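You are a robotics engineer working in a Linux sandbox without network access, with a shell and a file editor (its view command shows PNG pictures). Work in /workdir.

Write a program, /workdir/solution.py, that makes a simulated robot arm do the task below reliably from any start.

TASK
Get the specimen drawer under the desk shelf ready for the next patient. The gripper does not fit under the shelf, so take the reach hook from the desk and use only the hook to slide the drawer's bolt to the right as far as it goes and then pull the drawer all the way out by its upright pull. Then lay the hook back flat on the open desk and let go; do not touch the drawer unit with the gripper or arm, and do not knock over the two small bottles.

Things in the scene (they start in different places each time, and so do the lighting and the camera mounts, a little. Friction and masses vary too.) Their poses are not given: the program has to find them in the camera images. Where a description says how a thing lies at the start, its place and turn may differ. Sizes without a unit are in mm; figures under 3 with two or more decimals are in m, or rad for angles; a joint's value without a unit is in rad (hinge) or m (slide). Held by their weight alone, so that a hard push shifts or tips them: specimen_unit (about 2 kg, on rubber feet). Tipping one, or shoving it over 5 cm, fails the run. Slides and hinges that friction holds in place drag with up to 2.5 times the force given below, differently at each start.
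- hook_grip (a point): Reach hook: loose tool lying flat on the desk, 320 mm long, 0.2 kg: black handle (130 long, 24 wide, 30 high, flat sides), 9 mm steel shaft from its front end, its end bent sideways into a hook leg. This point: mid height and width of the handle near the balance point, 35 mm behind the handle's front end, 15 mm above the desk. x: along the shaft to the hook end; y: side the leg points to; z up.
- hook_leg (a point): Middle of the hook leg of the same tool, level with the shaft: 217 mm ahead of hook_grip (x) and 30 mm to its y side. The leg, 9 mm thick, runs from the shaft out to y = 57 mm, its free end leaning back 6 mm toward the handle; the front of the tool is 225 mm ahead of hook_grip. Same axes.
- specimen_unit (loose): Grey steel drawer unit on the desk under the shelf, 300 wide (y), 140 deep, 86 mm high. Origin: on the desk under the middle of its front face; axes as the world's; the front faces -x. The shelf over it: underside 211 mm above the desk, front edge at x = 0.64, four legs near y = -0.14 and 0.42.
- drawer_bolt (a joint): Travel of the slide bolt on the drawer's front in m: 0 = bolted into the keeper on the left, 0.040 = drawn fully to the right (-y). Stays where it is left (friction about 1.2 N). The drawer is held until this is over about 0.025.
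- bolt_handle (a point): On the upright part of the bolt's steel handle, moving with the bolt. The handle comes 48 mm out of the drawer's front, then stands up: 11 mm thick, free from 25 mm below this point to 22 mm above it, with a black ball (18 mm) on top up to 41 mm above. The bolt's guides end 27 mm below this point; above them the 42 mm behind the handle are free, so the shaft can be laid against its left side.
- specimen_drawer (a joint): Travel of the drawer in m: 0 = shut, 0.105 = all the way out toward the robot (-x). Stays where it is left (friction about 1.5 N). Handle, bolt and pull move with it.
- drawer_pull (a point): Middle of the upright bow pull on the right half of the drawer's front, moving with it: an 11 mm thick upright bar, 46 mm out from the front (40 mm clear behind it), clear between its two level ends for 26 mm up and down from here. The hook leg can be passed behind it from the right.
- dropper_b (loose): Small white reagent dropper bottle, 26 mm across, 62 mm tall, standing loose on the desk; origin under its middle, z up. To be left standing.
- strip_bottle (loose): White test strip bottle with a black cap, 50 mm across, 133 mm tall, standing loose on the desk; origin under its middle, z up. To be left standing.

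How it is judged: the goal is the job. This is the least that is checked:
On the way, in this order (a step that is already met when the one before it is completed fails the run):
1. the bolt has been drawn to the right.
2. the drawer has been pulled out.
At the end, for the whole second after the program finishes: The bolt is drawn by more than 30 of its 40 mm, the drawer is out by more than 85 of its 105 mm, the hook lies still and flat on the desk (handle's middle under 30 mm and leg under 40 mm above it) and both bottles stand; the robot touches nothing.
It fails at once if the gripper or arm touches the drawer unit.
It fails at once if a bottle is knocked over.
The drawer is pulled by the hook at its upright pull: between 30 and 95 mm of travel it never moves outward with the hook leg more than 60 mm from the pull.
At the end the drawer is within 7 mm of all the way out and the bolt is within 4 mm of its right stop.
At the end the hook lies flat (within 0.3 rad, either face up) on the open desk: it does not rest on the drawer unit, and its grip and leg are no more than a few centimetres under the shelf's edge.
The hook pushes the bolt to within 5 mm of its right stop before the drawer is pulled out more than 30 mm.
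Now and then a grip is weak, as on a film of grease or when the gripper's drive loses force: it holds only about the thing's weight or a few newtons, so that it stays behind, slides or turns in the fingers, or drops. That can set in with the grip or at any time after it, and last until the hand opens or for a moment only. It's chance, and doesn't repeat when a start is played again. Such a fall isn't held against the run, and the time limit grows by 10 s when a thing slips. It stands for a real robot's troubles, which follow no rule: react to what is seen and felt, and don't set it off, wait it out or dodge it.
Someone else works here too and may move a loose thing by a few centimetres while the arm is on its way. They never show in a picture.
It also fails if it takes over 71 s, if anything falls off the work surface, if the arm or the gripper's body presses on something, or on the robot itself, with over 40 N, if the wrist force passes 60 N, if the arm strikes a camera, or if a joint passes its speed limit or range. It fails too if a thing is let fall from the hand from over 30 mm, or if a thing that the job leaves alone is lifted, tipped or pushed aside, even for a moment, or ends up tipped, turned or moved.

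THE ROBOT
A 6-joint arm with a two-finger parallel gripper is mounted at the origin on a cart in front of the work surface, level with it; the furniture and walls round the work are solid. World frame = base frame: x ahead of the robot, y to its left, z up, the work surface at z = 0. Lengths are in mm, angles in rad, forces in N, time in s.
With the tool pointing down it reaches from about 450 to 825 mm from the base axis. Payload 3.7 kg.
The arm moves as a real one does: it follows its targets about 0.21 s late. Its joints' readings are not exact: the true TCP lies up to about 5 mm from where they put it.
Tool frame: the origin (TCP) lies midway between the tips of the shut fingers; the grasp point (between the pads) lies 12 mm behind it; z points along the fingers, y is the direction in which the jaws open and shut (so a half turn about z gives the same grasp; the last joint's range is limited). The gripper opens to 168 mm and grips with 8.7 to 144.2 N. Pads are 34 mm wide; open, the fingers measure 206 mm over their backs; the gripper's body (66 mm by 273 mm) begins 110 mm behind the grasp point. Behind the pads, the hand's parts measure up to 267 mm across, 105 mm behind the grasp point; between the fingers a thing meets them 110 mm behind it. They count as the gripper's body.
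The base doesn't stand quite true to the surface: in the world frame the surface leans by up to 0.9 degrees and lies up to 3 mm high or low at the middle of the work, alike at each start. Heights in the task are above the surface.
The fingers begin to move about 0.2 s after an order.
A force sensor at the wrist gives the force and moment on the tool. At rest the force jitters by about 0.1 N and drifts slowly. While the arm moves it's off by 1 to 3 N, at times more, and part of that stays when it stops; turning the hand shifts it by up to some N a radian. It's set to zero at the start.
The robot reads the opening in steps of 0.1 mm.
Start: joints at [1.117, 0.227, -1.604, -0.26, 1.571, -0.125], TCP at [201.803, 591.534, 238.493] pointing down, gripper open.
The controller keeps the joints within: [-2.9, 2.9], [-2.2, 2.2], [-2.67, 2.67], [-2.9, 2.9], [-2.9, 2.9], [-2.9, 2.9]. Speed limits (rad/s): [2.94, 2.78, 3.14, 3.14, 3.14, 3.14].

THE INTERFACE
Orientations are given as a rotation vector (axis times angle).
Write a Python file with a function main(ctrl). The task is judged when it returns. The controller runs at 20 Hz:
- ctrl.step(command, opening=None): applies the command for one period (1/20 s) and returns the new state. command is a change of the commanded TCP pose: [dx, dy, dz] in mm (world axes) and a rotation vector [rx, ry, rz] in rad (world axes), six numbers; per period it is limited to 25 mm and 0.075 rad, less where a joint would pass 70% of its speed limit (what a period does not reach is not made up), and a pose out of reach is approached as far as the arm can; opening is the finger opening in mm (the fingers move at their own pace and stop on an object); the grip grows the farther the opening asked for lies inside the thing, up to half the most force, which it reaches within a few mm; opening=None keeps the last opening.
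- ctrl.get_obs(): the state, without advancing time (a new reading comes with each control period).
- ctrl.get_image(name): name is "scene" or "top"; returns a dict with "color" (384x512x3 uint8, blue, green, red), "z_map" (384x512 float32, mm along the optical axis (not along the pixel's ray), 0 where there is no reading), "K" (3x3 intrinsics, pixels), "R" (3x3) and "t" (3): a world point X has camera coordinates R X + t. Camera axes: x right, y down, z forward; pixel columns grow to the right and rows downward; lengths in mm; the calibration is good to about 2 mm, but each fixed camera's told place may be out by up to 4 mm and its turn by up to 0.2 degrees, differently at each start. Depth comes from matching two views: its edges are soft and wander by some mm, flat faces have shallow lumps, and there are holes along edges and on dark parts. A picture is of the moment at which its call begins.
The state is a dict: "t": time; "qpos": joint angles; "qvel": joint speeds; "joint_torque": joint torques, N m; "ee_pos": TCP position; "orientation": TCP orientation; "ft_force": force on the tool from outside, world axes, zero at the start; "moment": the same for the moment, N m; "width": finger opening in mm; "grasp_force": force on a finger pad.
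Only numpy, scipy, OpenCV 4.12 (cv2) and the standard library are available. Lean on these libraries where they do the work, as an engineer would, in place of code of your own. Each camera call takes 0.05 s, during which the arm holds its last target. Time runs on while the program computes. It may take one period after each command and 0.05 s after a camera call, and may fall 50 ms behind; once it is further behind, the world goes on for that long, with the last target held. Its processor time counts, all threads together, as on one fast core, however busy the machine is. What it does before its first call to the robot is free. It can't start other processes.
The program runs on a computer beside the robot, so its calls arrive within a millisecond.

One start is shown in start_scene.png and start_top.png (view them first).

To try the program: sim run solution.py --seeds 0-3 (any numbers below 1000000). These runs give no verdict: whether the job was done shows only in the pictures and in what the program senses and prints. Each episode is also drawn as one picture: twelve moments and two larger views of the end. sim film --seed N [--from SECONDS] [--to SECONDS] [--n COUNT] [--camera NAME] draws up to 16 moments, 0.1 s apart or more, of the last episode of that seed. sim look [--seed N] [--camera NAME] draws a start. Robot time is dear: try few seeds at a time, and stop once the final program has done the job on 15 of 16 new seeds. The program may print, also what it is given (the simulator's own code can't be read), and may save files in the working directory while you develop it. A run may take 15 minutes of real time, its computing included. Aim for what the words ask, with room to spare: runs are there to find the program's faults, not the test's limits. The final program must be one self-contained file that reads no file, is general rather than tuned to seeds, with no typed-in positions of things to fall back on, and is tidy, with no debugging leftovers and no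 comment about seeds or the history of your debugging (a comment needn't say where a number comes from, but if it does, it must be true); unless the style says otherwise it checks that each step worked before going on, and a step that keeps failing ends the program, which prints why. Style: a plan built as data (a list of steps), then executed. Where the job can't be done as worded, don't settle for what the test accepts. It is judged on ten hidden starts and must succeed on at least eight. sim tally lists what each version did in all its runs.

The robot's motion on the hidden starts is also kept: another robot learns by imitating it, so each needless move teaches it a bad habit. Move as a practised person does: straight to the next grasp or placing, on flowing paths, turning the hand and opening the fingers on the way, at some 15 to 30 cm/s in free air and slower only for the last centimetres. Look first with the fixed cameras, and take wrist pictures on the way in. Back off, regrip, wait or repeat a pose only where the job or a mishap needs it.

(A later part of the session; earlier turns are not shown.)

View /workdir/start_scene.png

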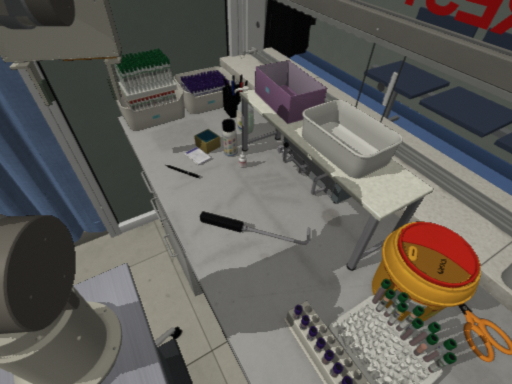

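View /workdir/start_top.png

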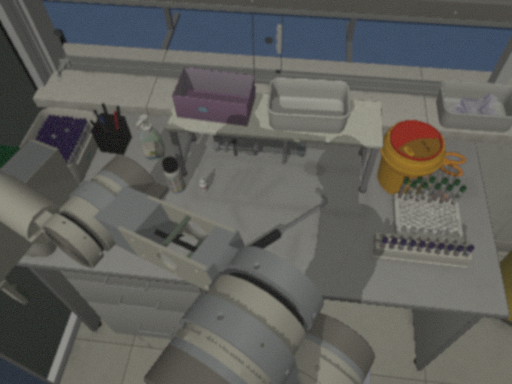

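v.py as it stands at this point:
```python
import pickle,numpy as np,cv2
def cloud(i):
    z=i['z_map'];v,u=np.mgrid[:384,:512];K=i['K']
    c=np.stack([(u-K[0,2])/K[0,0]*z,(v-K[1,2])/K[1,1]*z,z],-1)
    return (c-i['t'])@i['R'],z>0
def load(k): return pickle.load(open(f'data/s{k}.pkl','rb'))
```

```bash
cd /workdir; cat > solution.py <<'E'
"""Unbolt and open the specimen drawer with the reach hook, then lay the hook down.

Lengths are in mm, angles in rad. Everything is worked out in the desk frame: the world frame
levelled so that the desk is z = 0. A pose is [x, y, z, yaw, pitch]; positive pitch is nose down.
The hand's pose is that of its TCP, with z up the fingers and the jaws opening along y.
"""
from collections import Counter, deque, namedtuple
from itertools import product

import cv2
import numpy as np
from scipy.ndimage import gaussian_filter1d, uniform_filter1d
from scipy.optimize import least_squares
from scipy.spatial.transform import Rotation

cv2.setNumThreads(1)

# Hook, in its own frame (origin at hook_grip).
HANDLE_MID, HANDLE_HALF = np.array([-30., 0, 0]), np.array([65., 12, 15])
ROD_START, ROD_BEND, ROD_END = np.array([[35., 0, 0], [220, 0, 0], [214, 55, 0]])
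ROD_RADIUS = 4.5
LEG = np.array([217., 30, 0])

# Drawer unit and shelf.
BOLT_TRAVEL, DRAWER_TRAVEL = 40., 105.
BOLT_OUT, PULL_OUT = 48., 46.        # the two upright bars stand this far out from the front
BAR_RADIUS = 5.5
BALL_ABOVE = 32.                     # middle of the ball above bolt_handle
SHELF_X, SHELF_Z = 640., 211.

# Hand and arm.
MAX_OPENING, GRIP_OPENING = 166., 12.
PAD_HALF = 17.
BODY_HALF, BODY_Z = (33., 137.), (117., 262.)
WRIST_ABOVE_TCP, MIN_WRIST_RADIUS = 313., 402.
MAX_HAND_TURN = 2.7                  # hand yaw relative to the direction of reach
TIPS_BELOW_GRIP = 8.                 # fingertips below the middle of the handle

# Motion.
PERIOD = 0.05
FAST, BRISK, NEAR, CREEP = 250., 160., 80., 20.      # mm/s
TURN_LEVER = 200.                    # a turn of 1 rad takes as long as this many mm
BLEND_PERIODS = 7
BUMP_FORCE = 14.
MARGIN, SHELF_MARGIN = 20., 13.
WORK_PITCH = 0.1                     # keeps the fingers above the dropper and the wrist in reach
PULL_YAW = -0.2                      # keeps the hand out of the camera's view of the pull
MAX_TRIES = 4


class Failure(Exception):
    """A step did not work and may be tried again."""


class Slip(Failure):
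    """The hook moved in the fingers or left them."""


# ---------------------------------------------------------------- geometry

def rotation(pose):
    """Rotation matrix of a pose, or of each in an array of poses."""
    return Rotation.from_euler("ZY", np.asarray(pose)[..., 3:5]).as_matrix()


def place(pose, points):
    """Points given in the frame of a pose (or of each of several), in the desk frame."""
    pose = np.asarray(pose)
    return np.atleast_2d(points) @ np.swapaxes(rotation(pose), -1, -2) + pose[..., None, :3]


def local(pose, points):
    return (points - pose[:3]) @ rotation(pose)


def shifted(pose, x=0., y=0., z=0.):
    return pose + np.array([x, y, z, 0, 0])


def wrap(angle):
    return (angle + np.pi) % (2 * np.pi) - np.pi


def held_pose(hand, grip):
    """Pose of the hook, from the hand's pose and the hook's pose (or poses) in the hand."""
    grip = np.asarray(grip)
    return np.concatenate([grip[..., :3] @ rotation(hand).T + hand[:3],
                           grip[..., 3:] + hand[3:]], axis=-1)


def grip_of(hand, hook):
    """Pose of the hook in the hand; the flat pads keep it in line with the hand."""
    return np.r_[local(hand, hook[:3]), 0, hook[4] - hand[4]]


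def travel(a, b):
    """Length of a move, turns included."""
    return np.linalg.norm((b - a) * [1, 1, 1, TURN_LEVER, TURN_LEVER], axis=-1)


def in_reach(hand):
    wrist = place(hand, [0, 0, WRIST_ABOVE_TCP])[..., 0, :]
    turn = hand[..., 3] - np.arctan2(wrist[..., 1], wrist[..., 0])
    return (np.hypot(wrist[..., 0], wrist[..., 1]) > MIN_WRIST_RADIUS) & (abs(turn) < MAX_HAND_TURN)


def hook_distance(points):
    """Signed distance from points in the hook's frame to its surface."""
    out = abs(points - HANDLE_MID) - HANDLE_HALF
    distance = np.linalg.norm(np.maximum(out, 0), axis=1) + np.minimum(out.max(axis=1), 0)
    for a, b in ((ROD_START, ROD_BEND), (ROD_BEND, ROD_END)):
        along = np.clip((points - a) @ (b - a) / ((b - a) @ (b - a)), 0, 1)
        to_rod = np.linalg.norm(points - a - along[:, None] * (b - a), axis=1) - ROD_RADIUS
        distance = np.minimum(distance, to_rod)
    return distance


# Bodies as spheres (x, y, z, radius), for clearance checks.
HOOK_BALLS = np.vstack([np.linspace([-85, 0, 0, 15], [25, 0, 0, 15], 7),
                        np.linspace([45, 0, 0, 5], [220, 0, 0, 5], 14),
                        np.linspace([219, 14, 0, 5], [214, 55, 0, 5], 4)])
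# Points on the hook's upper side, for comparing a pose with a depth image.
HOOK_MARKS = np.vstack([np.linspace([-88, 0, 15], [28, 0, 15], 7),
                        np.linspace([55, 0, 3], [215, 0, 3], 11),
                        np.linspace([219, 12, 3], [214, 50, 3], 6)])


def hand_balls(opening):
    (half_x, half_y), (low, high) = BODY_HALF, BODY_Z
    underside = product((-half_x, 0, half_x), np.linspace(-half_y, half_y, 11), [low], [0])
    edges = product((-half_x, half_x), (-half_y, half_y), np.linspace(low, high, 9), [0])
    fingers = product((-8, 8), (-opening / 2 - 9, opening / 2 + 9), (10, 35, 60, 90), [11])
    return np.array([*underside, *edges, *fingers], float)


def held_balls(grip):
    hook = np.c_[place(grip, HOOK_BALLS[:, :3]), HOOK_BALLS[:, 3]]
    return np.vstack([hand_balls(2 * HANDLE_HALF[1]), hook])


# ---------------------------------------------------------------- perception

class Desk:
    """The desk's plane as one picture shows it: desk point = level @ world point + offset."""

    def __init__(self, image):
        points = unproject(image, image["R"].T, -image["R"].T @ image["t"])[::3, ::3].reshape(-1, 3)
        x, y, z = points.T
        points = points[(x > 330) & (x < SHELF_X + 80) & (abs(y - 140) < 300) & (abs(z) < 20)]
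        inliers = np.ones(len(points), bool)
        design = np.c_[points[:, :2], np.ones(len(points))]
        for limit in (8, 5, 4, 4):
            plane = np.linalg.lstsq(design[inliers], points[inliers, 2], rcond=None)[0]
            inliers = abs(design @ plane - points[:, 2]) < limit
        self.level = Rotation.align_vectors([0, 0, 1], [-plane[0], -plane[1], 1])[0].as_matrix()
        middle = points[inliers].mean(axis=0)
        self.offset = np.r_[middle[:2], 0] - self.level @ middle
        # The desk is within 3 mm of the robot's z = 0; the rest of what is seen is camera error.
        self.camera_error = middle[2] - np.clip(middle[2] / 2, -3, 3)


def unproject(image, turn, eye):
    """Each pixel's point, for a camera at `eye` whose axes are the columns of `turn`."""
    depth, K = image["z_map"], image["K"]
    u = ((np.arange(depth.shape[1]) - K[0, 2]) / K[0, 0]).astype(np.float32)
    v = ((np.arange(depth.shape[0]) - K[1, 2]) / K[1, 1]).astype(np.float32)
    return cv2.transform(cv2.merge([depth * u, depth * v[:, None], depth]), np.c_[turn, eye])


class View:
    """One picture in the desk frame, with the hand's pose at that moment."""

    def __init__(self, image, desk, hand):
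        self.hand, self.K = hand, image["K"]
        self.turn = desk.level @ image["R"].T
        self.eye = desk.offset - self.turn @ image["t"]
        self.grey = cv2.cvtColor(image["color"], cv2.COLOR_BGR2GRAY)
        self.cloud = unproject(image, self.turn, self.eye)
        kernel = np.ones((3, 3), np.uint8)
        valid = image["z_map"] > 0
        depth = np.where(valid, image["z_map"], np.float32(1e4))
        self.nearest = cv2.erode(depth, kernel)
        self.mask = valid & (cv2.inRange(self.cloud, (250, -350, -15), (850, 750, 200)) > 0)
        index = np.flatnonzero(self.mask)
        points = self.cloud.reshape(-1, 3)[index]
        in_hand = local(hand, points)
        on_hand = (abs(in_hand[:, 0]) < np.where(in_hand[:, 2] > 90, 60, 30)) & \
                  (abs(in_hand[:, 1]) < 160) & (in_hand[:, 2] > -20)
        index, self.points = index[~on_hand], points[~on_hand]
        # Soft depth edges smear points between a thing and what lies behind it.
        self.crisp = (depth - self.nearest).ravel()[index] < 6
        self.smooth = (cv2.dilate(depth, kernel) - self.nearest).ravel()[index] < 30

    def project(self, points):
        """Pixel columns, rows and depths of points."""
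        camera = (points - self.eye) @ self.turn
        depth = camera[..., 2]
        return (camera[..., 0] / depth * self.K[0, 0] + self.K[0, 2],
                camera[..., 1] / depth * self.K[1, 1] + self.K[1, 2], depth)

    def onto_plane(self, points, x):
        """Points slid along their lines of sight to the upright plane at x."""
        return self.eye + (points - self.eye) * (x - self.eye[0]) / (points[:, :1] - self.eye[0])

    def hook_evidence(self, poses):
        """For each pose, the shares of the hook that the picture confirms and contradicts."""
        u, v, depth = self.project(place(poses, HOOK_MARKS))
        rows, columns = self.nearest.shape
        gap = self.nearest[np.clip(v + .5, 0, rows - 1).astype(int),
                           np.clip(u + .5, 0, columns - 1).astype(int)] - depth
        return (abs(gap) < 13).mean(axis=-1), ((gap >= 13) & (gap < 5e3)).mean(axis=-1)

    def fit_hook(self, guesses, firmness=(.05, .05, .05, 5, 5)):
        """Refine the best of the guessed poses; None if the hook is not there."""
        confirmed, contradicted = self.hook_evidence(guesses)
        score = confirmed - contradicted
        start = guesses[score >= score.max() - .01]
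        pose = start = start[np.argmin(travel(start, start.mean(axis=0)))]
        points = self.points[self.crisp & (self.points[:, 2] > 9)]
        for gate in (12, 7):
            points = points[hook_distance(local(pose, points)) < gate + 6]
            near = points[hook_distance(local(pose, points)) < gate]
            if len(near) < 25:
                return None
            on_rod = local(pose, near)[:, 0] > ROD_START[0]
            near = np.vstack([near[on_rod], near[~on_rod][::3]])
            pose = least_squares(
                lambda p: np.r_[hook_distance(local(p, near)), (p - start) * firmness], pose,
                loss="soft_l1", f_scale=2, x_scale=[1, 1, 1, .01, .01], max_nfev=8, ftol=1e-3).x
        confirmed, contradicted = self.hook_evidence(pose)
        return pose if confirmed > .25 and contradicted < .2 else None

    def track_hook(self, pose):
        """The hook, lying at or within a few centimetres of where it was."""
        confirmed, contradicted = self.hook_evidence(pose)
        if confirmed > .3 and contradicted < .05:
            return self.fit_hook(pose[None])
        shifts = np.arange(-48, 49, 8)
        return self.fit_hook(pose + grid(shifts, shifts, [0], np.arange(-.4, .41, .04), [0]))

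    def find_hook(self):
        """The hook, wherever it lies: dark, handle-sized blobs are tried both ways round."""
        height = self.cloud[..., 2]
        desk_grey = np.percentile(self.grey[self.mask & (abs(height) < 5)], 75)
        dark = self.mask & (height > 17) & (height < 75) & (self.grey < .42 * desk_grey)
        count, labels, stats, _ = cv2.connectedComponentsWithStats(dark.astype(np.uint8))
        guesses = []
        for label in range(1, count):
            if stats[label, cv2.CC_STAT_AREA] < 60:
                continue
            blob = self.cloud[labels == label]
            middle, sides, angle = cv2.minAreaRect(blob[:, :2].copy())
            if not (70 < max(sides) < 165 and min(sides) < 55):
                continue
            axis = np.radians(angle) + (np.pi / 2 if sides[1] > sides[0] else 0)
            height = np.percentile(blob[:, 2], 80) - HANDLE_HALF[2]
            for yaw in (axis, axis + np.pi):
                offsets = grid(np.arange(6, 55, 8), (-6, 0, 6), [0], np.arange(-.15, .16, .03),
                               np.arange(-.2, .11, .05))
                guesses.append(held_pose(np.r_[middle, height, wrap(yaw), 0], offsets))
        return self.fit_hook(np.vstack(guesses)) if guesses else None

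    def held_hook(self, grip):
        """The hook's pose in the hand, looked for near `grip` first and then along the pads."""
        for offsets in (grid((-6, 0, 6), (-5, 0, 5), (-5, 0, 5), [0], [0]),
                        grid(np.arange(-36, 91, 7), (-4, 4), (-16, -8, 0, 8), [0],
                             np.arange(-.4, .61, .04))):
            hook = self.fit_hook(held_pose(self.hand, grip + offsets), (.1, .1, .5, 2000, 5))
            if hook is not None:
                return grip_of(self.hand, hook)
        return None

    def unit_points(self):
        x, y, z = self.points.T
        points = self.points[(x > SHELF_X - 70) & (y > -110) & (y < 390) & (z > 8) & (z < 125)]
        return points[self.onto_plane(points, SHELF_X)[:, 2] < SHELF_Z - 6]

    def drawer_front(self, y_range=(-np.inf, np.inf)):
        """x of the drawer's front: the depth at which most upright surface is seen."""
        x, y, z = self.unit_points().T
        x = x[(z > 14) & (z < 75) & (y > y_range[0]) & (y < y_range[1]) & (x > SHELF_X - 15)]
        if len(x) < 40:
            return None
        x = x[abs(x - peaks(x, 2.5)[0]) < 6]
        return np.median(x) if len(x) >= 30 else None

    def find_unit(self):
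        """The drawer's front, bolt handle and pull; None unless all are seen."""
        front = self.drawer_front()
        if front is None:
            return None
        points = self.unit_points()
        out = front - points[:, 0]
        bars = self.onto_plane(points[(out > 32) & (out < 60)], front - PULL_OUT)
        spots = peaks(bars[bars[:, 2] < 65, 1], 4) if (bars[:, 2] < 65).any() else []
        pair = [(min(a, b), max(a, b)) for i, b in enumerate(spots[:4]) for a in spots[:i]
                if 95 < abs(a - b) < 190]
        if not pair:
            return None
        pull_y, bolt_y = pair[0]
        pull = bars[abs(bars[:, 1] - pull_y) < 8]
        pull_z = np.percentile(pull[:, 2], [3, 97]).mean()
        ball = self.darkest(front - BOLT_OUT, bolt_y)
        if ball is None or len(pull) < 15:
            return None
        return Unit(front, ball - [0, 0, BALL_ABOVE], np.array([front - PULL_OUT, pull_y, pull_z]))

    def darkest(self, x, y):
        """The black ball on the upright at (x, y), found in the picture rectified to that plane."""
        ys, zs = np.meshgrid(y + np.arange(-24., 25), np.arange(70., 130))
        u, v, _ = self.project(np.stack([np.full_like(ys, x), ys, zs], axis=-1))
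        patch = cv2.remap(self.grey.astype(np.float32), u.astype(np.float32), v.astype(np.float32),
                          cv2.INTER_LINEAR)
        patch = cv2.GaussianBlur(patch, (0, 0), 3)
        low, usual = patch.min(), np.percentile(patch, 30)
        if low > .8 * usual:
            return None
        weight = np.maximum(low + .35 * (usual - low) - patch, 0)
        return np.array([x, np.average(ys, weights=weight), np.average(zs, weights=weight)])


Unit = namedtuple("Unit", "front bolt pull")


def grid(*axes):
    return np.stack(np.meshgrid(*axes), axis=-1).reshape(-1, len(axes)).astype(float)


def peaks(values, blur):
    """The places where values crowd together, the densest first."""
    edges = np.arange(values.min() - 10, values.max() + 11)
    density = gaussian_filter1d(np.histogram(values, edges)[0].astype(float), blur)
    top = np.flatnonzero((density[1:-1] > density[:-2]) & (density[1:-1] >= density[2:])) + 1
    return edges[top[np.argsort(-density[top])]] + .5


class Obstacles:
    """A height map of what stands on the desk; cells hidden in a picture keep their height."""
    CORNER, CELL, SHAPE, LAYER = np.array([250., -350.]), 5., (121, 221), 10.

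    def __init__(self):
        self.height = np.zeros(self.SHAPE, np.float32)
        self.field = None

    def cells(self, points):
        cell = np.rint((points[..., :2] - self.CORNER) / self.CELL).astype(int)
        return np.clip(cell[..., 0], 0, self.SHAPE[0] - 1), np.clip(cell[..., 1], 0, self.SHAPE[1] - 1)

    def update(self, view, hook):
        points = view.points[view.smooth]
        raised = np.flatnonzero(points[:, 2] > 7)
        points = np.delete(points, raised[hook_distance(local(hook, points[raised])) < 22], axis=0)
        seen = np.full(self.SHAPE, -np.inf, np.float32)
        np.maximum.at(seen, self.cells(points), points[:, 2].astype(np.float32))
        self.height = np.where(np.isfinite(seen), seen, self.height)
        self.field = None

    def distance_field(self):
        """Distance to the nearest thing at each height. Narrow tops go unseen, so all get a layer more."""
        if self.field is None:
            layers = []
            for level in np.arange(23, -1, -1) * self.LAYER:
                free = (self.height < max(level - self.LAYER, 11)).astype(np.uint8)
                layers.append(np.minimum(cv2.distanceTransform(free, cv2.DIST_L2, 5), 40) * self.CELL)
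            flat = np.array(layers[::-1]) ** 2
            squared = flat.copy()
            for rise in range(1, 6):
                np.minimum(squared[rise:], flat[:-rise] + (rise * self.LAYER) ** 2, out=squared[rise:])
            self.field = np.sqrt(squared)
        return self.field

    def slack(self, poses, balls):
        """For each pose, by how much the balls keep more than the margins from things and shelf."""
        points, radius = place(poses, balls[:, :3]), balls[:, 3]
        field = self.distance_field()
        layer = np.clip(np.rint(points[..., 2] / self.LAYER), 0, len(field) - 1).astype(int)
        to_things = field[(layer, *self.cells(points))] - radius
        ahead, below = SHELF_X - points[..., 0], SHELF_Z - points[..., 2]
        to_shelf = np.maximum(ahead, below) - radius
        return np.minimum(to_things - MARGIN, to_shelf - SHELF_MARGIN).min(axis=-1)

    def route(self, start, goal, balls):
        """The shortest clear way from start to goal: straight, or through one pose between."""
        wanted = min(0, self.slack(np.array([start, goal]), balls).min() - 2)
        detours = grid((0, -15, -40, -80), (0, -40, -90, 50), (0, 30, 60, 100), (0, -.3, .3), [0])
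        vias = (start + goal) / 2 + detours * [1, 1, 1, (goal - start)[3], 1]
        best, best_slack = None, -np.inf
        for via in vias[np.argsort(travel(start, vias) + travel(vias, goal))]:
            poses = np.vstack([np.linspace(start, via, 16), np.linspace(via, goal, 16)[1:]])
            poses[1:-1] = uniform_filter1d(poses, 3, axis=0)[1:-1]
            slack = self.slack(poses, balls).min() if in_reach(poses[6:-6]).all() else -np.inf
            if slack >= wanted:
                return [via, goal]
            if slack > best_slack:
                best, best_slack = via, slack
        if best_slack < wanted - 8:
            raise Failure("there is no clear way for the hand")
        return [best, goal]


# ---------------------------------------------------------------- motion

class Arm:
    """Leads the hand along waypoints. The target is a running mean of the latest goals,
    which rounds the corners and lets one move flow into the next."""
    FLIP = np.diag([1., -1, -1])

    def __init__(self, ctrl, desk):
        self.ctrl = ctrl
        self.level, self.offset = desk.level, desk.offset + [0, 0, desk.camera_error]
        self.obs = ctrl.get_obs()
        self.sent = self.obs["ee_pos"], Rotation.from_rotvec(self.obs["orientation"])
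        self.opening = None
        self.holding = False
        self.forces = deque([self.obs["ft_force"]], maxlen=6)
        self.jump_to(self.pose())

    def pose(self):
        turn = self.level @ Rotation.from_rotvec(self.obs["orientation"]).as_matrix() @ self.FLIP
        return np.r_[self.level @ self.obs["ee_pos"] + self.offset,
                     Rotation.from_matrix(turn).as_euler("ZYX")[:2]]

    def force(self):
        return np.mean(self.forces, axis=0)

    def jump_to(self, pose):
        """Give up the rest of the move and hold this pose."""
        self.goal = pose
        self.trail = deque([pose] * BLEND_PERIODS, maxlen=BLEND_PERIODS)

    def tick(self):
        self.trail.append(self.goal)
        target = np.mean(self.trail, axis=0)
        position, turn = self.sent
        move = self.level.T @ (target[:3] - self.offset) - position
        spin = (Rotation.from_matrix(self.level.T @ rotation(target) @ self.FLIP) * turn.inv()).as_rotvec()
        move *= 20 / max(20, np.linalg.norm(move))
        spin *= .07 / max(.07, np.linalg.norm(spin))
        self.sent = position + move, Rotation.from_rotvec(spin) * turn
        self.obs = self.ctrl.step(np.r_[move, spin], self.opening)
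        self.forces.append(self.obs["ft_force"])
        if self.holding and not self.on_handle():
            self.jump_to(self.pose())
            self.holding = False
            raise Slip("the fingers lost their hold on the handle")

    def on_handle(self):
        return abs(self.obs["width"] - 2 * HANDLE_HALF[1]) < 3.5

    def follow(self, path, until=None):
        """Follow (pose, speed) waypoints without stopping at the end; True if `until` cut in."""
        calm, spare = self.force(), 0.
        for pose, speed in path:
            start = self.goal
            duration = travel(start, pose) / speed
            elapsed = PERIOD - spare
            while elapsed < duration:
                self.goal = start + (pose - start) * elapsed / duration
                self.tick()
                if until and until():
                    return True
                self.guard(calm)
                elapsed += PERIOD
            self.goal, spare = pose, duration - (elapsed - PERIOD)
        return False

    def guard(self, calm):
        push = self.obs["ft_force"] - calm
        if np.linalg.norm(push) > BUMP_FORCE:
            self.jump_to(shifted(self.pose(), *(4 * push / np.linalg.norm(push))))
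            self.wait(8)
            raise Failure("bumped into something")

    def settle(self, within=1.5, until=None):
        """Let the arm arrive at its goal; True if `until` cut in."""
        calm = self.force()
        for _ in range(30):
            if travel(self.pose(), self.goal) < within:
                return False
            self.tick()
            if until and until():
                return True
            self.guard(calm)
        self.sent = self.obs["ee_pos"], Rotation.from_rotvec(self.obs["orientation"])
        self.jump_to(self.pose())
        raise Failure("the arm did not reach its target")

    def wait(self, periods):
        for _ in range(periods):
            self.tick()

    def press(self, path, direction, limit, calm, until=None):
        """Follow the path until something pushes back with `limit` N; True if it did."""
        def resisted():
            return (calm - self.obs["ft_force"]) @ direction > limit

        def finished():
            return resisted() or bool(until and until())

        if not (self.follow(path, finished) or self.settle(until=finished)):
            return False
        self.jump_to(self.pose())
        return resisted()


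# ---------------------------------------------------------------- the job

Grasp = namedtuple("Grasp", "above entry final opening")


class Job:
    """What is known about the scene, and the steps that change it."""

    def __init__(self, ctrl):
        self.ctrl = ctrl
        self.obstacles = Obstacles()
        self.desk = self.arm = None
        self.hook = None             # pose of the hook while it lies
        self.grip = None             # pose of the hook in the hand while it is held
        self.grip_seen = False
        self.unit = self.shut = None     # the unit as last seen, and before it was worked on
        self.untouched = True

    # -- looking

    def look(self):
        return View(self.ctrl.get_image("scene"), self.desk, self.arm.pose())

    def update_unit(self, view):
        unit = view.find_unit()
        if unit is not None:
            self.unit = unit
            if self.untouched:
                self.shut = unit
        return unit is not None

    def check_grip(self, view):
        """Measure where the hook sits in the hand; a shift since the last time is a slip."""
        grip = view.held_hook(self.grip)
        if grip is None:
            raise Slip("the hook is not seen in the hand")
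        shift = np.linalg.norm(place(grip, LEG) - place(self.grip, LEG))
        allowed = 14 if self.grip_seen else 25
        self.grip, self.grip_seen = grip, True
        if shift > allowed:
            raise Slip(f"the hook's leg shifted {shift:.0f} mm in the hand")

    def survey(self):
        image = self.ctrl.get_image("scene")
        self.desk = Desk(image)
        self.arm = Arm(self.ctrl, self.desk)
        view = View(image, self.desk, self.arm.pose())
        self.hook = view.find_hook()
        if self.hook is None:
            raise Failure("the hook is not seen")
        if not self.update_unit(view):
            raise Failure("the drawer's bolt and pull are not seen")
        self.obstacles.update(view, self.hook)

    # -- picking up

    def grasps(self):
        """Ways to take the handle, the plainest first.

        Near the shelf the hand's long body has no room over the handle. The hand then comes down
        off centre with one finger just behind the handle, turned and leaning away from the shelf
        if need be, and draws the hook in as the jaws close.
        """
        hook = self.hook
        across = np.array([-np.sin(hook[3]), np.cos(hook[3]), 0])
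        across *= -np.sign(across[0])
        grip = hook[:3] - [0, 0, TIPS_BELOW_GRIP]
        gap = HANDLE_HALF[1] + 11
        for draw, lean in [(d, 0) for d in range(0, 61, 4)] + [(0, .1), (0, .2), (-20, 0), (-40, 0)]:
            final = np.r_[grip + draw * across + [0, 0, PAD_HALF * lean], hook[3], lean]
            yield Grasp(shifted(final, z=50), final, final, max(60, 2 * (abs(draw) + gap)))
        away = -np.sign(across @ [-np.sin(hook[3]), np.cos(hook[3]), 0]) * np.sign(np.cos(hook[3]))
        for (turn, lean), draw in product(((0, .25), (.25, .3), (.45, .4), (.65, .45)), range(64, 160, 6)):
            yaw = hook[3] + away * turn
            lean *= -np.sign(np.cos(yaw))
            jaws = np.array([-np.sin(yaw), np.cos(yaw), 0])
            jaws *= np.sign(jaws @ across)
            far_pad = grip - across * (gap + (PAD_HALF + 20 * abs(lean)) * np.sin(turn))
            entry = np.r_[far_pad + jaws * MAX_OPENING / 2 + [0, 0, PAD_HALF * abs(lean)], yaw, lean]
            above = np.r_[place(entry, [0, 0, 50])[0], entry[3:]]
            yield Grasp(above, entry, np.r_[grip + draw * across, hook[3], 0], MAX_OPENING)

    def choose_grasp(self):
        for grasp in self.grasps():
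            poses = np.vstack([np.linspace(grasp.above, grasp.entry, 3),
                               np.linspace(grasp.entry, grasp.final, 5)])
            if not in_reach(poses).all() or self.obstacles.slack(poses, hand_balls(grasp.opening)).min() < 0:
                continue
            drawn = np.linspace(self.hook, np.r_[grasp.final[:2], self.hook[2:]], 6)
            slack = self.obstacles.slack(drawn, HOOK_BALLS)
            if slack.min() >= min(slack[0] - 3, 8 - MARGIN):
                return grasp
        raise Failure("there is no room to take the handle")

    def hook_moved(self):
        """Look again on the way to the hook, in case something was moved meanwhile."""
        view = self.look()
        hook = view.track_hook(self.hook)
        self.arm.tick()
        if hook is None:
            return False
        self.obstacles.update(view, hook)
        moved = travel(hook, self.hook) > 7
        if moved:
            self.hook = hook
        return moved

    def pick_up(self):
        arm = self.arm
        if self.hook is None:
            self.stand_off()
        for _ in range(MAX_TRIES):
            grasp = self.choose_grasp()
            route = self.obstacles.route(arm.goal, grasp.above, hand_balls(max(grasp.opening, 60)))
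            arm.opening = grasp.opening
            if any(arm.follow([(pose, FAST)]) or self.hook_moved() for pose in route):
                continue
            arm.follow([(grasp.entry + (grasp.above - grasp.entry) * .3, NEAR * 1.3)])
            break
        else:
            raise Failure("the hook keeps moving")
        hook, self.hook = self.hook, None
        down = np.array([0, 0, -1.])
        if arm.press([(grasp.entry, NEAR * .6)], down, 6, arm.force()):
            if arm.goal[2] > grasp.entry[2] + 10:
                raise Failure("a finger came down on something")
            arm.jump_to(shifted(arm.goal, z=2))
        arm.follow([(shifted(grasp.final, z=arm.goal[2] - grasp.entry[2]), BRISK)])
        arm.opening = GRIP_OPENING
        self.wait_for_grip()
        hand = arm.pose()
        self.grip, self.grip_seen = grip_of(hand, np.r_[grasp.final[:2], hook[2:]]), False
        arm.holding = True

    def wait_for_grip(self):
        arm = self.arm
        for _ in range(40):
            width = arm.obs["width"]
            arm.tick()
            if arm.on_handle() and abs(width - arm.obs["width"]) < .3:
                return
        raise Failure(f"the fingers closed to {arm.obs['width']:.0f} mm, not on the handle")

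    def stand_off(self):
        """Open the hand, lift it out of the camera's way and find the hook."""
        arm = self.arm
        arm.opening = max(60, arm.obs["width"])
        while arm.obs["width"] < 34:
            arm.tick()
        here = arm.goal
        clear = np.r_[np.clip(here[0], 430, 480), here[1] + 30, 130, here[3], 0]
        arm.follow([(shifted(here, z=max(0, 55 - here[2])), BRISK), (clear, FAST)])
        arm.settle(within=8)
        view = self.look()
        self.hook = view.find_hook()
        if self.hook is None:
            raise Failure("the hook is not seen lying with its leg to the left")
        self.obstacles.update(view, self.hook)
        return view

    # -- working with the hook

    def hand_for(self, point, target, yaw):
        """The hand pose that brings a point of the held hook to a target."""
        hand = np.array([0, 0, 0, yaw, max(WORK_PITCH, -self.grip[4])])
        return shifted(hand, *(target - place(hand, place(self.grip, point))[0]))

    def hook_point(self, point):
        return place(held_pose(self.arm.goal, self.grip), point)[0]

    def behind_pull(self):
        """Whether the leg lies between the pull and the drawer's front."""
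        x, y, _ = local(held_pose(self.arm.goal, self.grip), self.unit.pull)
        return ROD_BEND[0] - 50 < x < ROD_BEND[0] + 5 and -5 < y < ROD_END[1] + 12

    def disengage(self):
        """Lift the hook off whatever it rests on and take its leg out from behind the pull."""
        arm, unit = self.arm, self.unit
        bend = self.hook_point(ROD_BEND)
        at_unit = max(bend[0], self.hook_point(ROD_END)[0]) > unit.pull[0] - 15
        at_bolt = at_unit and bend[1] > unit.pull[1] + 15
        height = unit.bolt[2] if at_bolt else unit.pull[2] - 6
        if bend[2] < height - 8:
            arm.follow([(shifted(arm.goal, z=height - bend[2]), BRISK)])
        if at_unit and self.behind_pull():
            beside = unit.pull[1] - BAR_RADIUS - 16 - self.hook_point(ROD_END)[1]
            arm.follow([(shifted(arm.goal, x=6), NEAR), (shifted(arm.goal, x=7, y=beside), BRISK)])
        return at_unit

    def back_out(self):
        """Bring the hook's end out in front of both bars."""
        if self.disengage():
            ahead = max(self.hook_point(ROD_BEND)[0], self.hook_point(ROD_END)[0])
            self.arm.follow([(shifted(self.arm.goal, x=self.unit.bolt[0] - 30 - ahead), BRISK)])

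    def carry(self, goal):
        return [(pose, FAST) for pose in self.obstacles.route(self.arm.goal, goal, held_balls(self.grip))]

    def draw_bolt(self):
        arm = self.arm

        def at_bolt(x, y):
            return self.hand_for(ROD_BEND, self.unit.bolt + [x, y, 0], 0)

        self.back_out()
        first, second = self.carry(at_bolt(-40, 22))
        arm.follow([first])
        view = self.look()
        self.check_grip(view)
        arm.follow([(at_bolt(-40, 22), FAST)])
        view = self.look()
        self.check_grip(view)
        arm.tick()
        self.update_unit(view)
        arm.follow([(at_bolt(-25, 24), BRISK), (at_bolt(18, 24), NEAR * 1.3)])
        self.untouched = False
        touch = BAR_RADIUS + ROD_RADIUS
        left = BOLT_TRAVEL - self.bolt_drawn()
        stopped = arm.press([(at_bolt(18, touch - left + 9), NEAR * .7), (at_bolt(18, touch - left - 14), CREEP)],
                            np.array([0, -1., 0]), 6.5, arm.force())
        arm.follow([(shifted(arm.goal, y=9), NEAR)])
        view = self.look()
        seen = self.update_unit(view)
        if not (stopped and seen and self.bolt_drawn() > BOLT_TRAVEL - 7):
            raise Failure(f"the bolt is drawn only {self.bolt_drawn():.0f} mm" if stopped
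                          else "the bolt's stop was not felt")

    def bolt_drawn(self):
        return (self.shut.bolt - self.shut.pull)[1] - (self.unit.bolt - self.unit.pull)[1]

    def pull_drawer(self):
        arm = self.arm
        seat = ROD_BEND + (ROD_END - ROD_BEND) * .42      # where the pull bears on the leg
        touch = BAR_RADIUS + ROD_RADIUS

        def at_pull(x, y):
            return self.hand_for(seat, self.unit.pull + [x, y, 0], PULL_YAW)

        if not self.behind_pull():
            self.back_out()
            arm.follow([(at_pull(-36, -20), FAST)])
            self.check_grip(self.look())
            arm.follow([(at_pull(-30, -54), BRISK), (at_pull(23, -54), NEAR * 1.3), (at_pull(23, -44), NEAR)])
        arm.follow([(at_pull(23, 0), NEAR * 1.3)])
        left = DRAWER_TRAVEL - (self.shut.front - self.unit.front)
        calm, out = arm.force(), np.array([-1., 0, 0])
        stopped = arm.press([(at_pull(touch - 3, 0), NEAR * .6), (at_pull(touch - left + 12, 0), NEAR),
                             (at_pull(touch - left - 14, 0), CREEP)], out, 7.5, calm)
        arm.follow([(shifted(arm.goal, x=3), NEAR)])
        self.update_drawer(self.look())
        pulled = self.shut.front - self.unit.front
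        if not stopped:
            raise Slip("the drawer's stop was not felt")
        if pulled < DRAWER_TRAVEL - 7:
            raise Failure(f"the drawer sticks {pulled:.0f} mm out")

    def update_drawer(self, view):
        unit = self.unit
        front = view.drawer_front((unit.pull[1] - 35, unit.pull[1] + 80))
        if front is None:
            raise Failure("the drawer's front is not seen")
        shift = np.array([front - unit.front, 0, 0])
        self.unit = Unit(front, unit.bolt + shift, unit.pull + shift)
        if self.grip is not None:
            self.obstacles.update(view, held_pose(view.hand, self.grip))

    # -- laying down

    def resting_place(self):
        """The nearest hand pose that lays the hook flat on free desk, out from under the shelf."""
        here = self.arm.goal
        hands = grid(np.arange(410, 521, 15), np.arange(-30, 241, 15), [0],
                     here[3] + np.arange(-1.2, 1.21, .1), [np.clip(-self.grip[4], -.15, .25)])
        hands[:, 2] = HANDLE_HALF[2] - place(hands[0], self.grip[:3])[0, 2]
        hands = hands[np.argsort(travel(here, hands))]
        balls = held_balls(self.grip)
        limit = min(SHELF_X - 20, self.unit.pull[0] + 10)
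        hands = hands[in_reach(hands) & (place(hands, balls[-5:, :3])[..., 0].max(axis=1) < limit)]
        for batch in np.array_split(hands, len(hands) // 100 + 1):
            free = batch[self.obstacles.slack(batch, np.vstack([balls, hand_balls(60)[-16:]])) > 8]
            if len(free):
                return free[0]
        raise Failure("there is no free place for the hook")

    def set_down(self):
        arm = self.arm
        if not arm.holding:
            self.grip = None
            return
        self.disengage()
        rest = self.resting_place()
        arm.follow(self.carry(shifted(rest, z=25)))
        arm.press([(shifted(rest, z=7), NEAR), (shifted(rest, z=-20), CREEP)],
                  np.array([0, 0, -1.]), 4, arm.force())
        arm.holding, self.grip = False, None

    def lay_down(self):
        self.set_down()
        view = self.stand_off()
        print(self.hook, view.find_unit(), self.shut)


Step = namedtuple("Step", "name action")


def main(ctrl):
    job = Job(ctrl)
    plan = [Step("survey", job.survey), Step("pick", job.pick_up), Step("bolt", job.draw_bolt),
            Step("pull", job.pull_drawer), Step("lay", job.lay_down)]
    for step in plan:
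        try:
            step.action()
        except Failure as failure:
            print(step.name, failure)
            return
        print(step.name, job.arm.obs["t"])
E
cat > off.py <<'E'
import pickle,time,numpy as np,cv2,solution as S
np.set_printoptions(precision=2,suppress=True,linewidth=220)
class C:
    def __init__(s,d,j):s.d=d;s.j=j
    def get_obs(s):return s.d['obs']
    def get_image(s,n):return s.d[n][s.j]
H=[]
for k in range(20):
    d=pickle.load(open(f'data/s{k}.pkl','rb'))
    for j in(0,1):
        J=S.Job(C(d,j));t=time.process_time()
        try:
            J.survey();t1=time.process_time();g=J.choose_grasp();r=J.obstacles.route(J.arm.goal,g.above,S.hand_balls(g.opening))
            print(k,J.hook,'%.1f'%J.unit.front,J.unit.bolt[1:],J.unit.pull[1:],'%.1f'%(J.unit.bolt-J.unit.pull)[1],'| %.0f %.0f ms'%((t1-t)*1e3,(time.process_time()-t1)*1e3),round(np.hypot(*(g.final-J.hook)[:2])),g.entry[3]-g.final[3],g.entry[4],g.opening,r[0]-(J.arm.goal+r[1])/2)
        except S.Failure as e: print(k,e,J.hook)
    H.append(cv2.resize(cv2.applyColorMap(np.clip(np.where(J.obstacles.height>11,J.obstacles.height+40,0),0,255).astype('u1'),cv2.COLORMAP_TURBO)[::-1,::-1],None,fx=2,fy=2,interpolation=0))
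cv2.imwrite('a.png',np.vstack([np.hstack(H[i:i+4]) for i in range(0,20,4)]))
E
OMP_NUM_THREADS=1 python3 off.py
```

View /workdir/a.png

```text
0 [495.76 100.25  15.04   1.07  -0.  ] 758.7 [189.33  70.71] [30.39 53.25] 158.9 | 185 13 ms 8 0.0 0.0 62.0 [0. 0. 0. 0. 0.]
0 [495.08  99.96  15.15   1.06  -0.  ] 758.8 [189.31  70.79] [28.39 53.02] 160.9 | 154 18 ms 8 0.0 0.0 62.0 [0. 0. 0. 0. 0.]
1 the hook is not seen None
1 the hook is not seen None
2 [463.76  58.47  14.7    0.84   0.01] 752.3 [189.55  69.18] [34.28 48.39] 155.3 | 122 16 ms 0 0.0 0.0 60 [0. 0. 0. 0. 0.]
2 [464.59  57.94  14.23   0.85   0.02] 752.7 [190.2  68.8] [33.97 48.06] 156.2 | 102 14 ms 0 0.0 0.0 60 [0. 0. 0. 0. 0.]
3 [423.53  36.5   14.68   0.35  -0.01] 761.1 [238.15  70.88] [77.03 50.57] 161.1 | 93 14 ms 0 0.0 0.0 60 [0. 0. 0. 0. 0.]
3 [426.32  39.34  14.22   0.38   0.01] 761.8 [238.65  70.29] [78.71 48.67] 159.9 | 116 14 ms 0 0.0 0.0 60 [0. 0. 0. 0. 0.]
4 the hook is not seen None
4 the hook is not seen None
5 [514.7  106.77  13.18   2.16   0.  ] 752.5 [185.7   69.79] [23.33 54.  ] 162.4 | 107 18 ms 24 0.0 0.0 94.0 [0. 0. 0. 0. 0.]
5 [516.34 101.12  14.86   2.18  -0.01] 752.5 [185.8  69.7] [26.24 48.62] 159.6 | 124 20 ms 28 0.0 0.0 102.0 [0. 0. 0. 0. 0.]
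6 [552.48  17.15  13.7    1.64   0.01] 770.8 [218.39  70.57] [60.   52.85] 158.4 | 120 25 ms 76 0.25 0.3 166.0 [0. 0. 0. 0. 0.]
6 [550.53  17.07  15.     1.67  -0.01] 771.5 [219.19  69.89] [60.9 49.8] 158.3 | 129 16 ms 64 0.0 0.25 166.0 [0. 0. 0. 0. 0.]
7 [536.91  81.72  14.48   2.18   0.  ] 751.8 [232.19  69.77] [75.01 47.2 ] 157.2 | 130 19 ms 52 0.0 0.0 150.0 [0. 0. 0. 0. 0.]
7 [537.52  82.2   14.71   2.18   0.  ] 751.5 [232.06  70.14] [74.55 45.13] 157.5 | 115 21 ms 52 0.0 0.0 150.0 [0. 0. 0. 0. 0.]
8 [505.73  40.36  14.52   1.07   0.  ] 772.1 [208.41  69.71] [50.45 52.14] 158.0 | 138 16 ms 20 0.0 0.0 86.0 [0. 0. 0. 0. 0.]
8 [509.45  37.78  14.93   1.13   0.02] 771.9 [208.17  70.02] [51.91 49.56] 156.3 | 168 24 ms 24 0.0 0.0 94.0 [0. 0. 0. 0. 0.]
9 [505.4   75.89  14.36   1.64   0.02] 752.6 [181.54  69.35] [23.93 52.11] 157.6 | 115 18 ms 20 0.0 0.0 86.0 [0. 0. 0. 0. 0.]
9 [504.34  73.62  13.76   1.64   0.02] 752.9 [181.92  68.8 ] [24.11 53.6 ] 157.8 | 107 18 ms 20 0.0 0.0 86.0 [0. 0. 0. 0. 0.]
10 [542.09 -29.59  14.1    1.39   0.01] 765.3 [213.73  69.62] [54.33 48.57] 159.4 | 137 28 ms 60 0.0 0.0 166.0 [0. 0. 0. 0. 0.]
10 [542.01 -29.04  13.54   1.38   0.  ] 765.2 [213.58  69.75] [52.9  48.24] 160.7 | 121 24 ms 60 0.0 0.0 166.0 [0. 0. 0. 0. 0.]
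11 [531.41 -87.68  14.41   1.95   0.01] 759.6 [203.05  69.72] [40.26 48.99] 162.8 | 124 21 ms 56 0.0 0.0 158.0 [0. 0. 0. 0. 0.]
11 [529.81 -87.9   14.29   1.98  -0.  ] 760.1 [203.38  69.39] [40.02 48.08] 163.4 | 123 27 ms 56 0.0 0.0 158.0 [0. 0. 0. 0. 0.]
12 the hook is not seen None
12 [434.24  46.77  14.68   0.72  -0.02] 768.1 [226.06  73.14] [72.04 44.23] 154.0 | 117 20 ms 0 0.0 0.0 60 [0. 0. 0. 0. 0.]
13 [424.67  34.43  14.1    0.89   0.02] 755.1 [251.81  69.62] [96.29 49.33] 155.5 | 119 16 ms 0 0.0 0.0 60 [0. 0. 0. 0. 0.]
13 [425.21  34.99  15.02   0.9    0.01] 755.6 [252.52  68.73] [95.88 45.07] 156.6 | 137 20 ms 0 0.0 0.0 60 [0. 0. 0. 0. 0.]
14 [533.21 101.37  15.58   2.16  -0.01] 748.9 [258.67  71.16] [105.05  49.33] 153.6 | 127 18 ms 48 0.0 0.0 142.0 [0. 0. 0. 0. 0.]
14 [535.51  99.05  13.82   2.15   0.01] 749.4 [259.36  69.99] [105.6   47.67] 153.8 | 106 19 ms 52 0.0 0.0 150.0 [0. 0. 0. 0. 0.]
15 there is no room to take the handle [598.25 131.48  13.29  -1.86   0.01]
15 there is no room to take the handle [600.05 130.97  14.33  -1.85   0.01]
16 [521.6   54.64  14.54   2.     0.01] 768.8 [185.06  69.91] [24.22 53.26] 160.8 | 87 17 ms 40 0.0 0.0 126.0 [0. 0. 0. 0. 0.]
16 [520.7   59.27  13.87   1.96   0.01] 769.2 [185.58  69.69] [23.65 53.96] 161.9 | 108 17 ms 36 0.0 0.0 118.0 [0. 0. 0. 0. 0.]
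17 the hook is not seen None
17 [440.86 121.79  15.12   1.72  -0.01] 763.2 [207.34  70.69] [45.9  49.83] 161.4 | 146 17 ms 0 0.0 0.0 60 [0. 0. 0. 0. 0.]
18 [452.9    5.68  14.32   1.24   0.01] 762.8 [263.54  71.99] [106.15  45.36] 157.4 | 160 15 ms 0 0.0 0.0 60 [0. 0. 0. 0. 0.]
18 [453.35   7.1   15.12   1.23  -0.01] 763.5 [264.27  71.49] [106.98  46.97] 157.3 | 155 13 ms 0 0.0 0.0 60 [0. 0. 0. 0. 0.]
19 [473.49 -13.01  13.68   1.64   0.01] 767.7 [202.55  69.92] [49.44 49.72] 153.1 | 104 14 ms 0 0.0 0.0 60 [0. 0. 0. 0. 0.]
19 [472.74 -13.11  13.81   1.63   0.02] 767.3 [201.76  70.75] [47.5  48.49] 154.3 | 120 13 ms 0 0.0 0.0 60 [0. 0. 0. 0. 0.]
```

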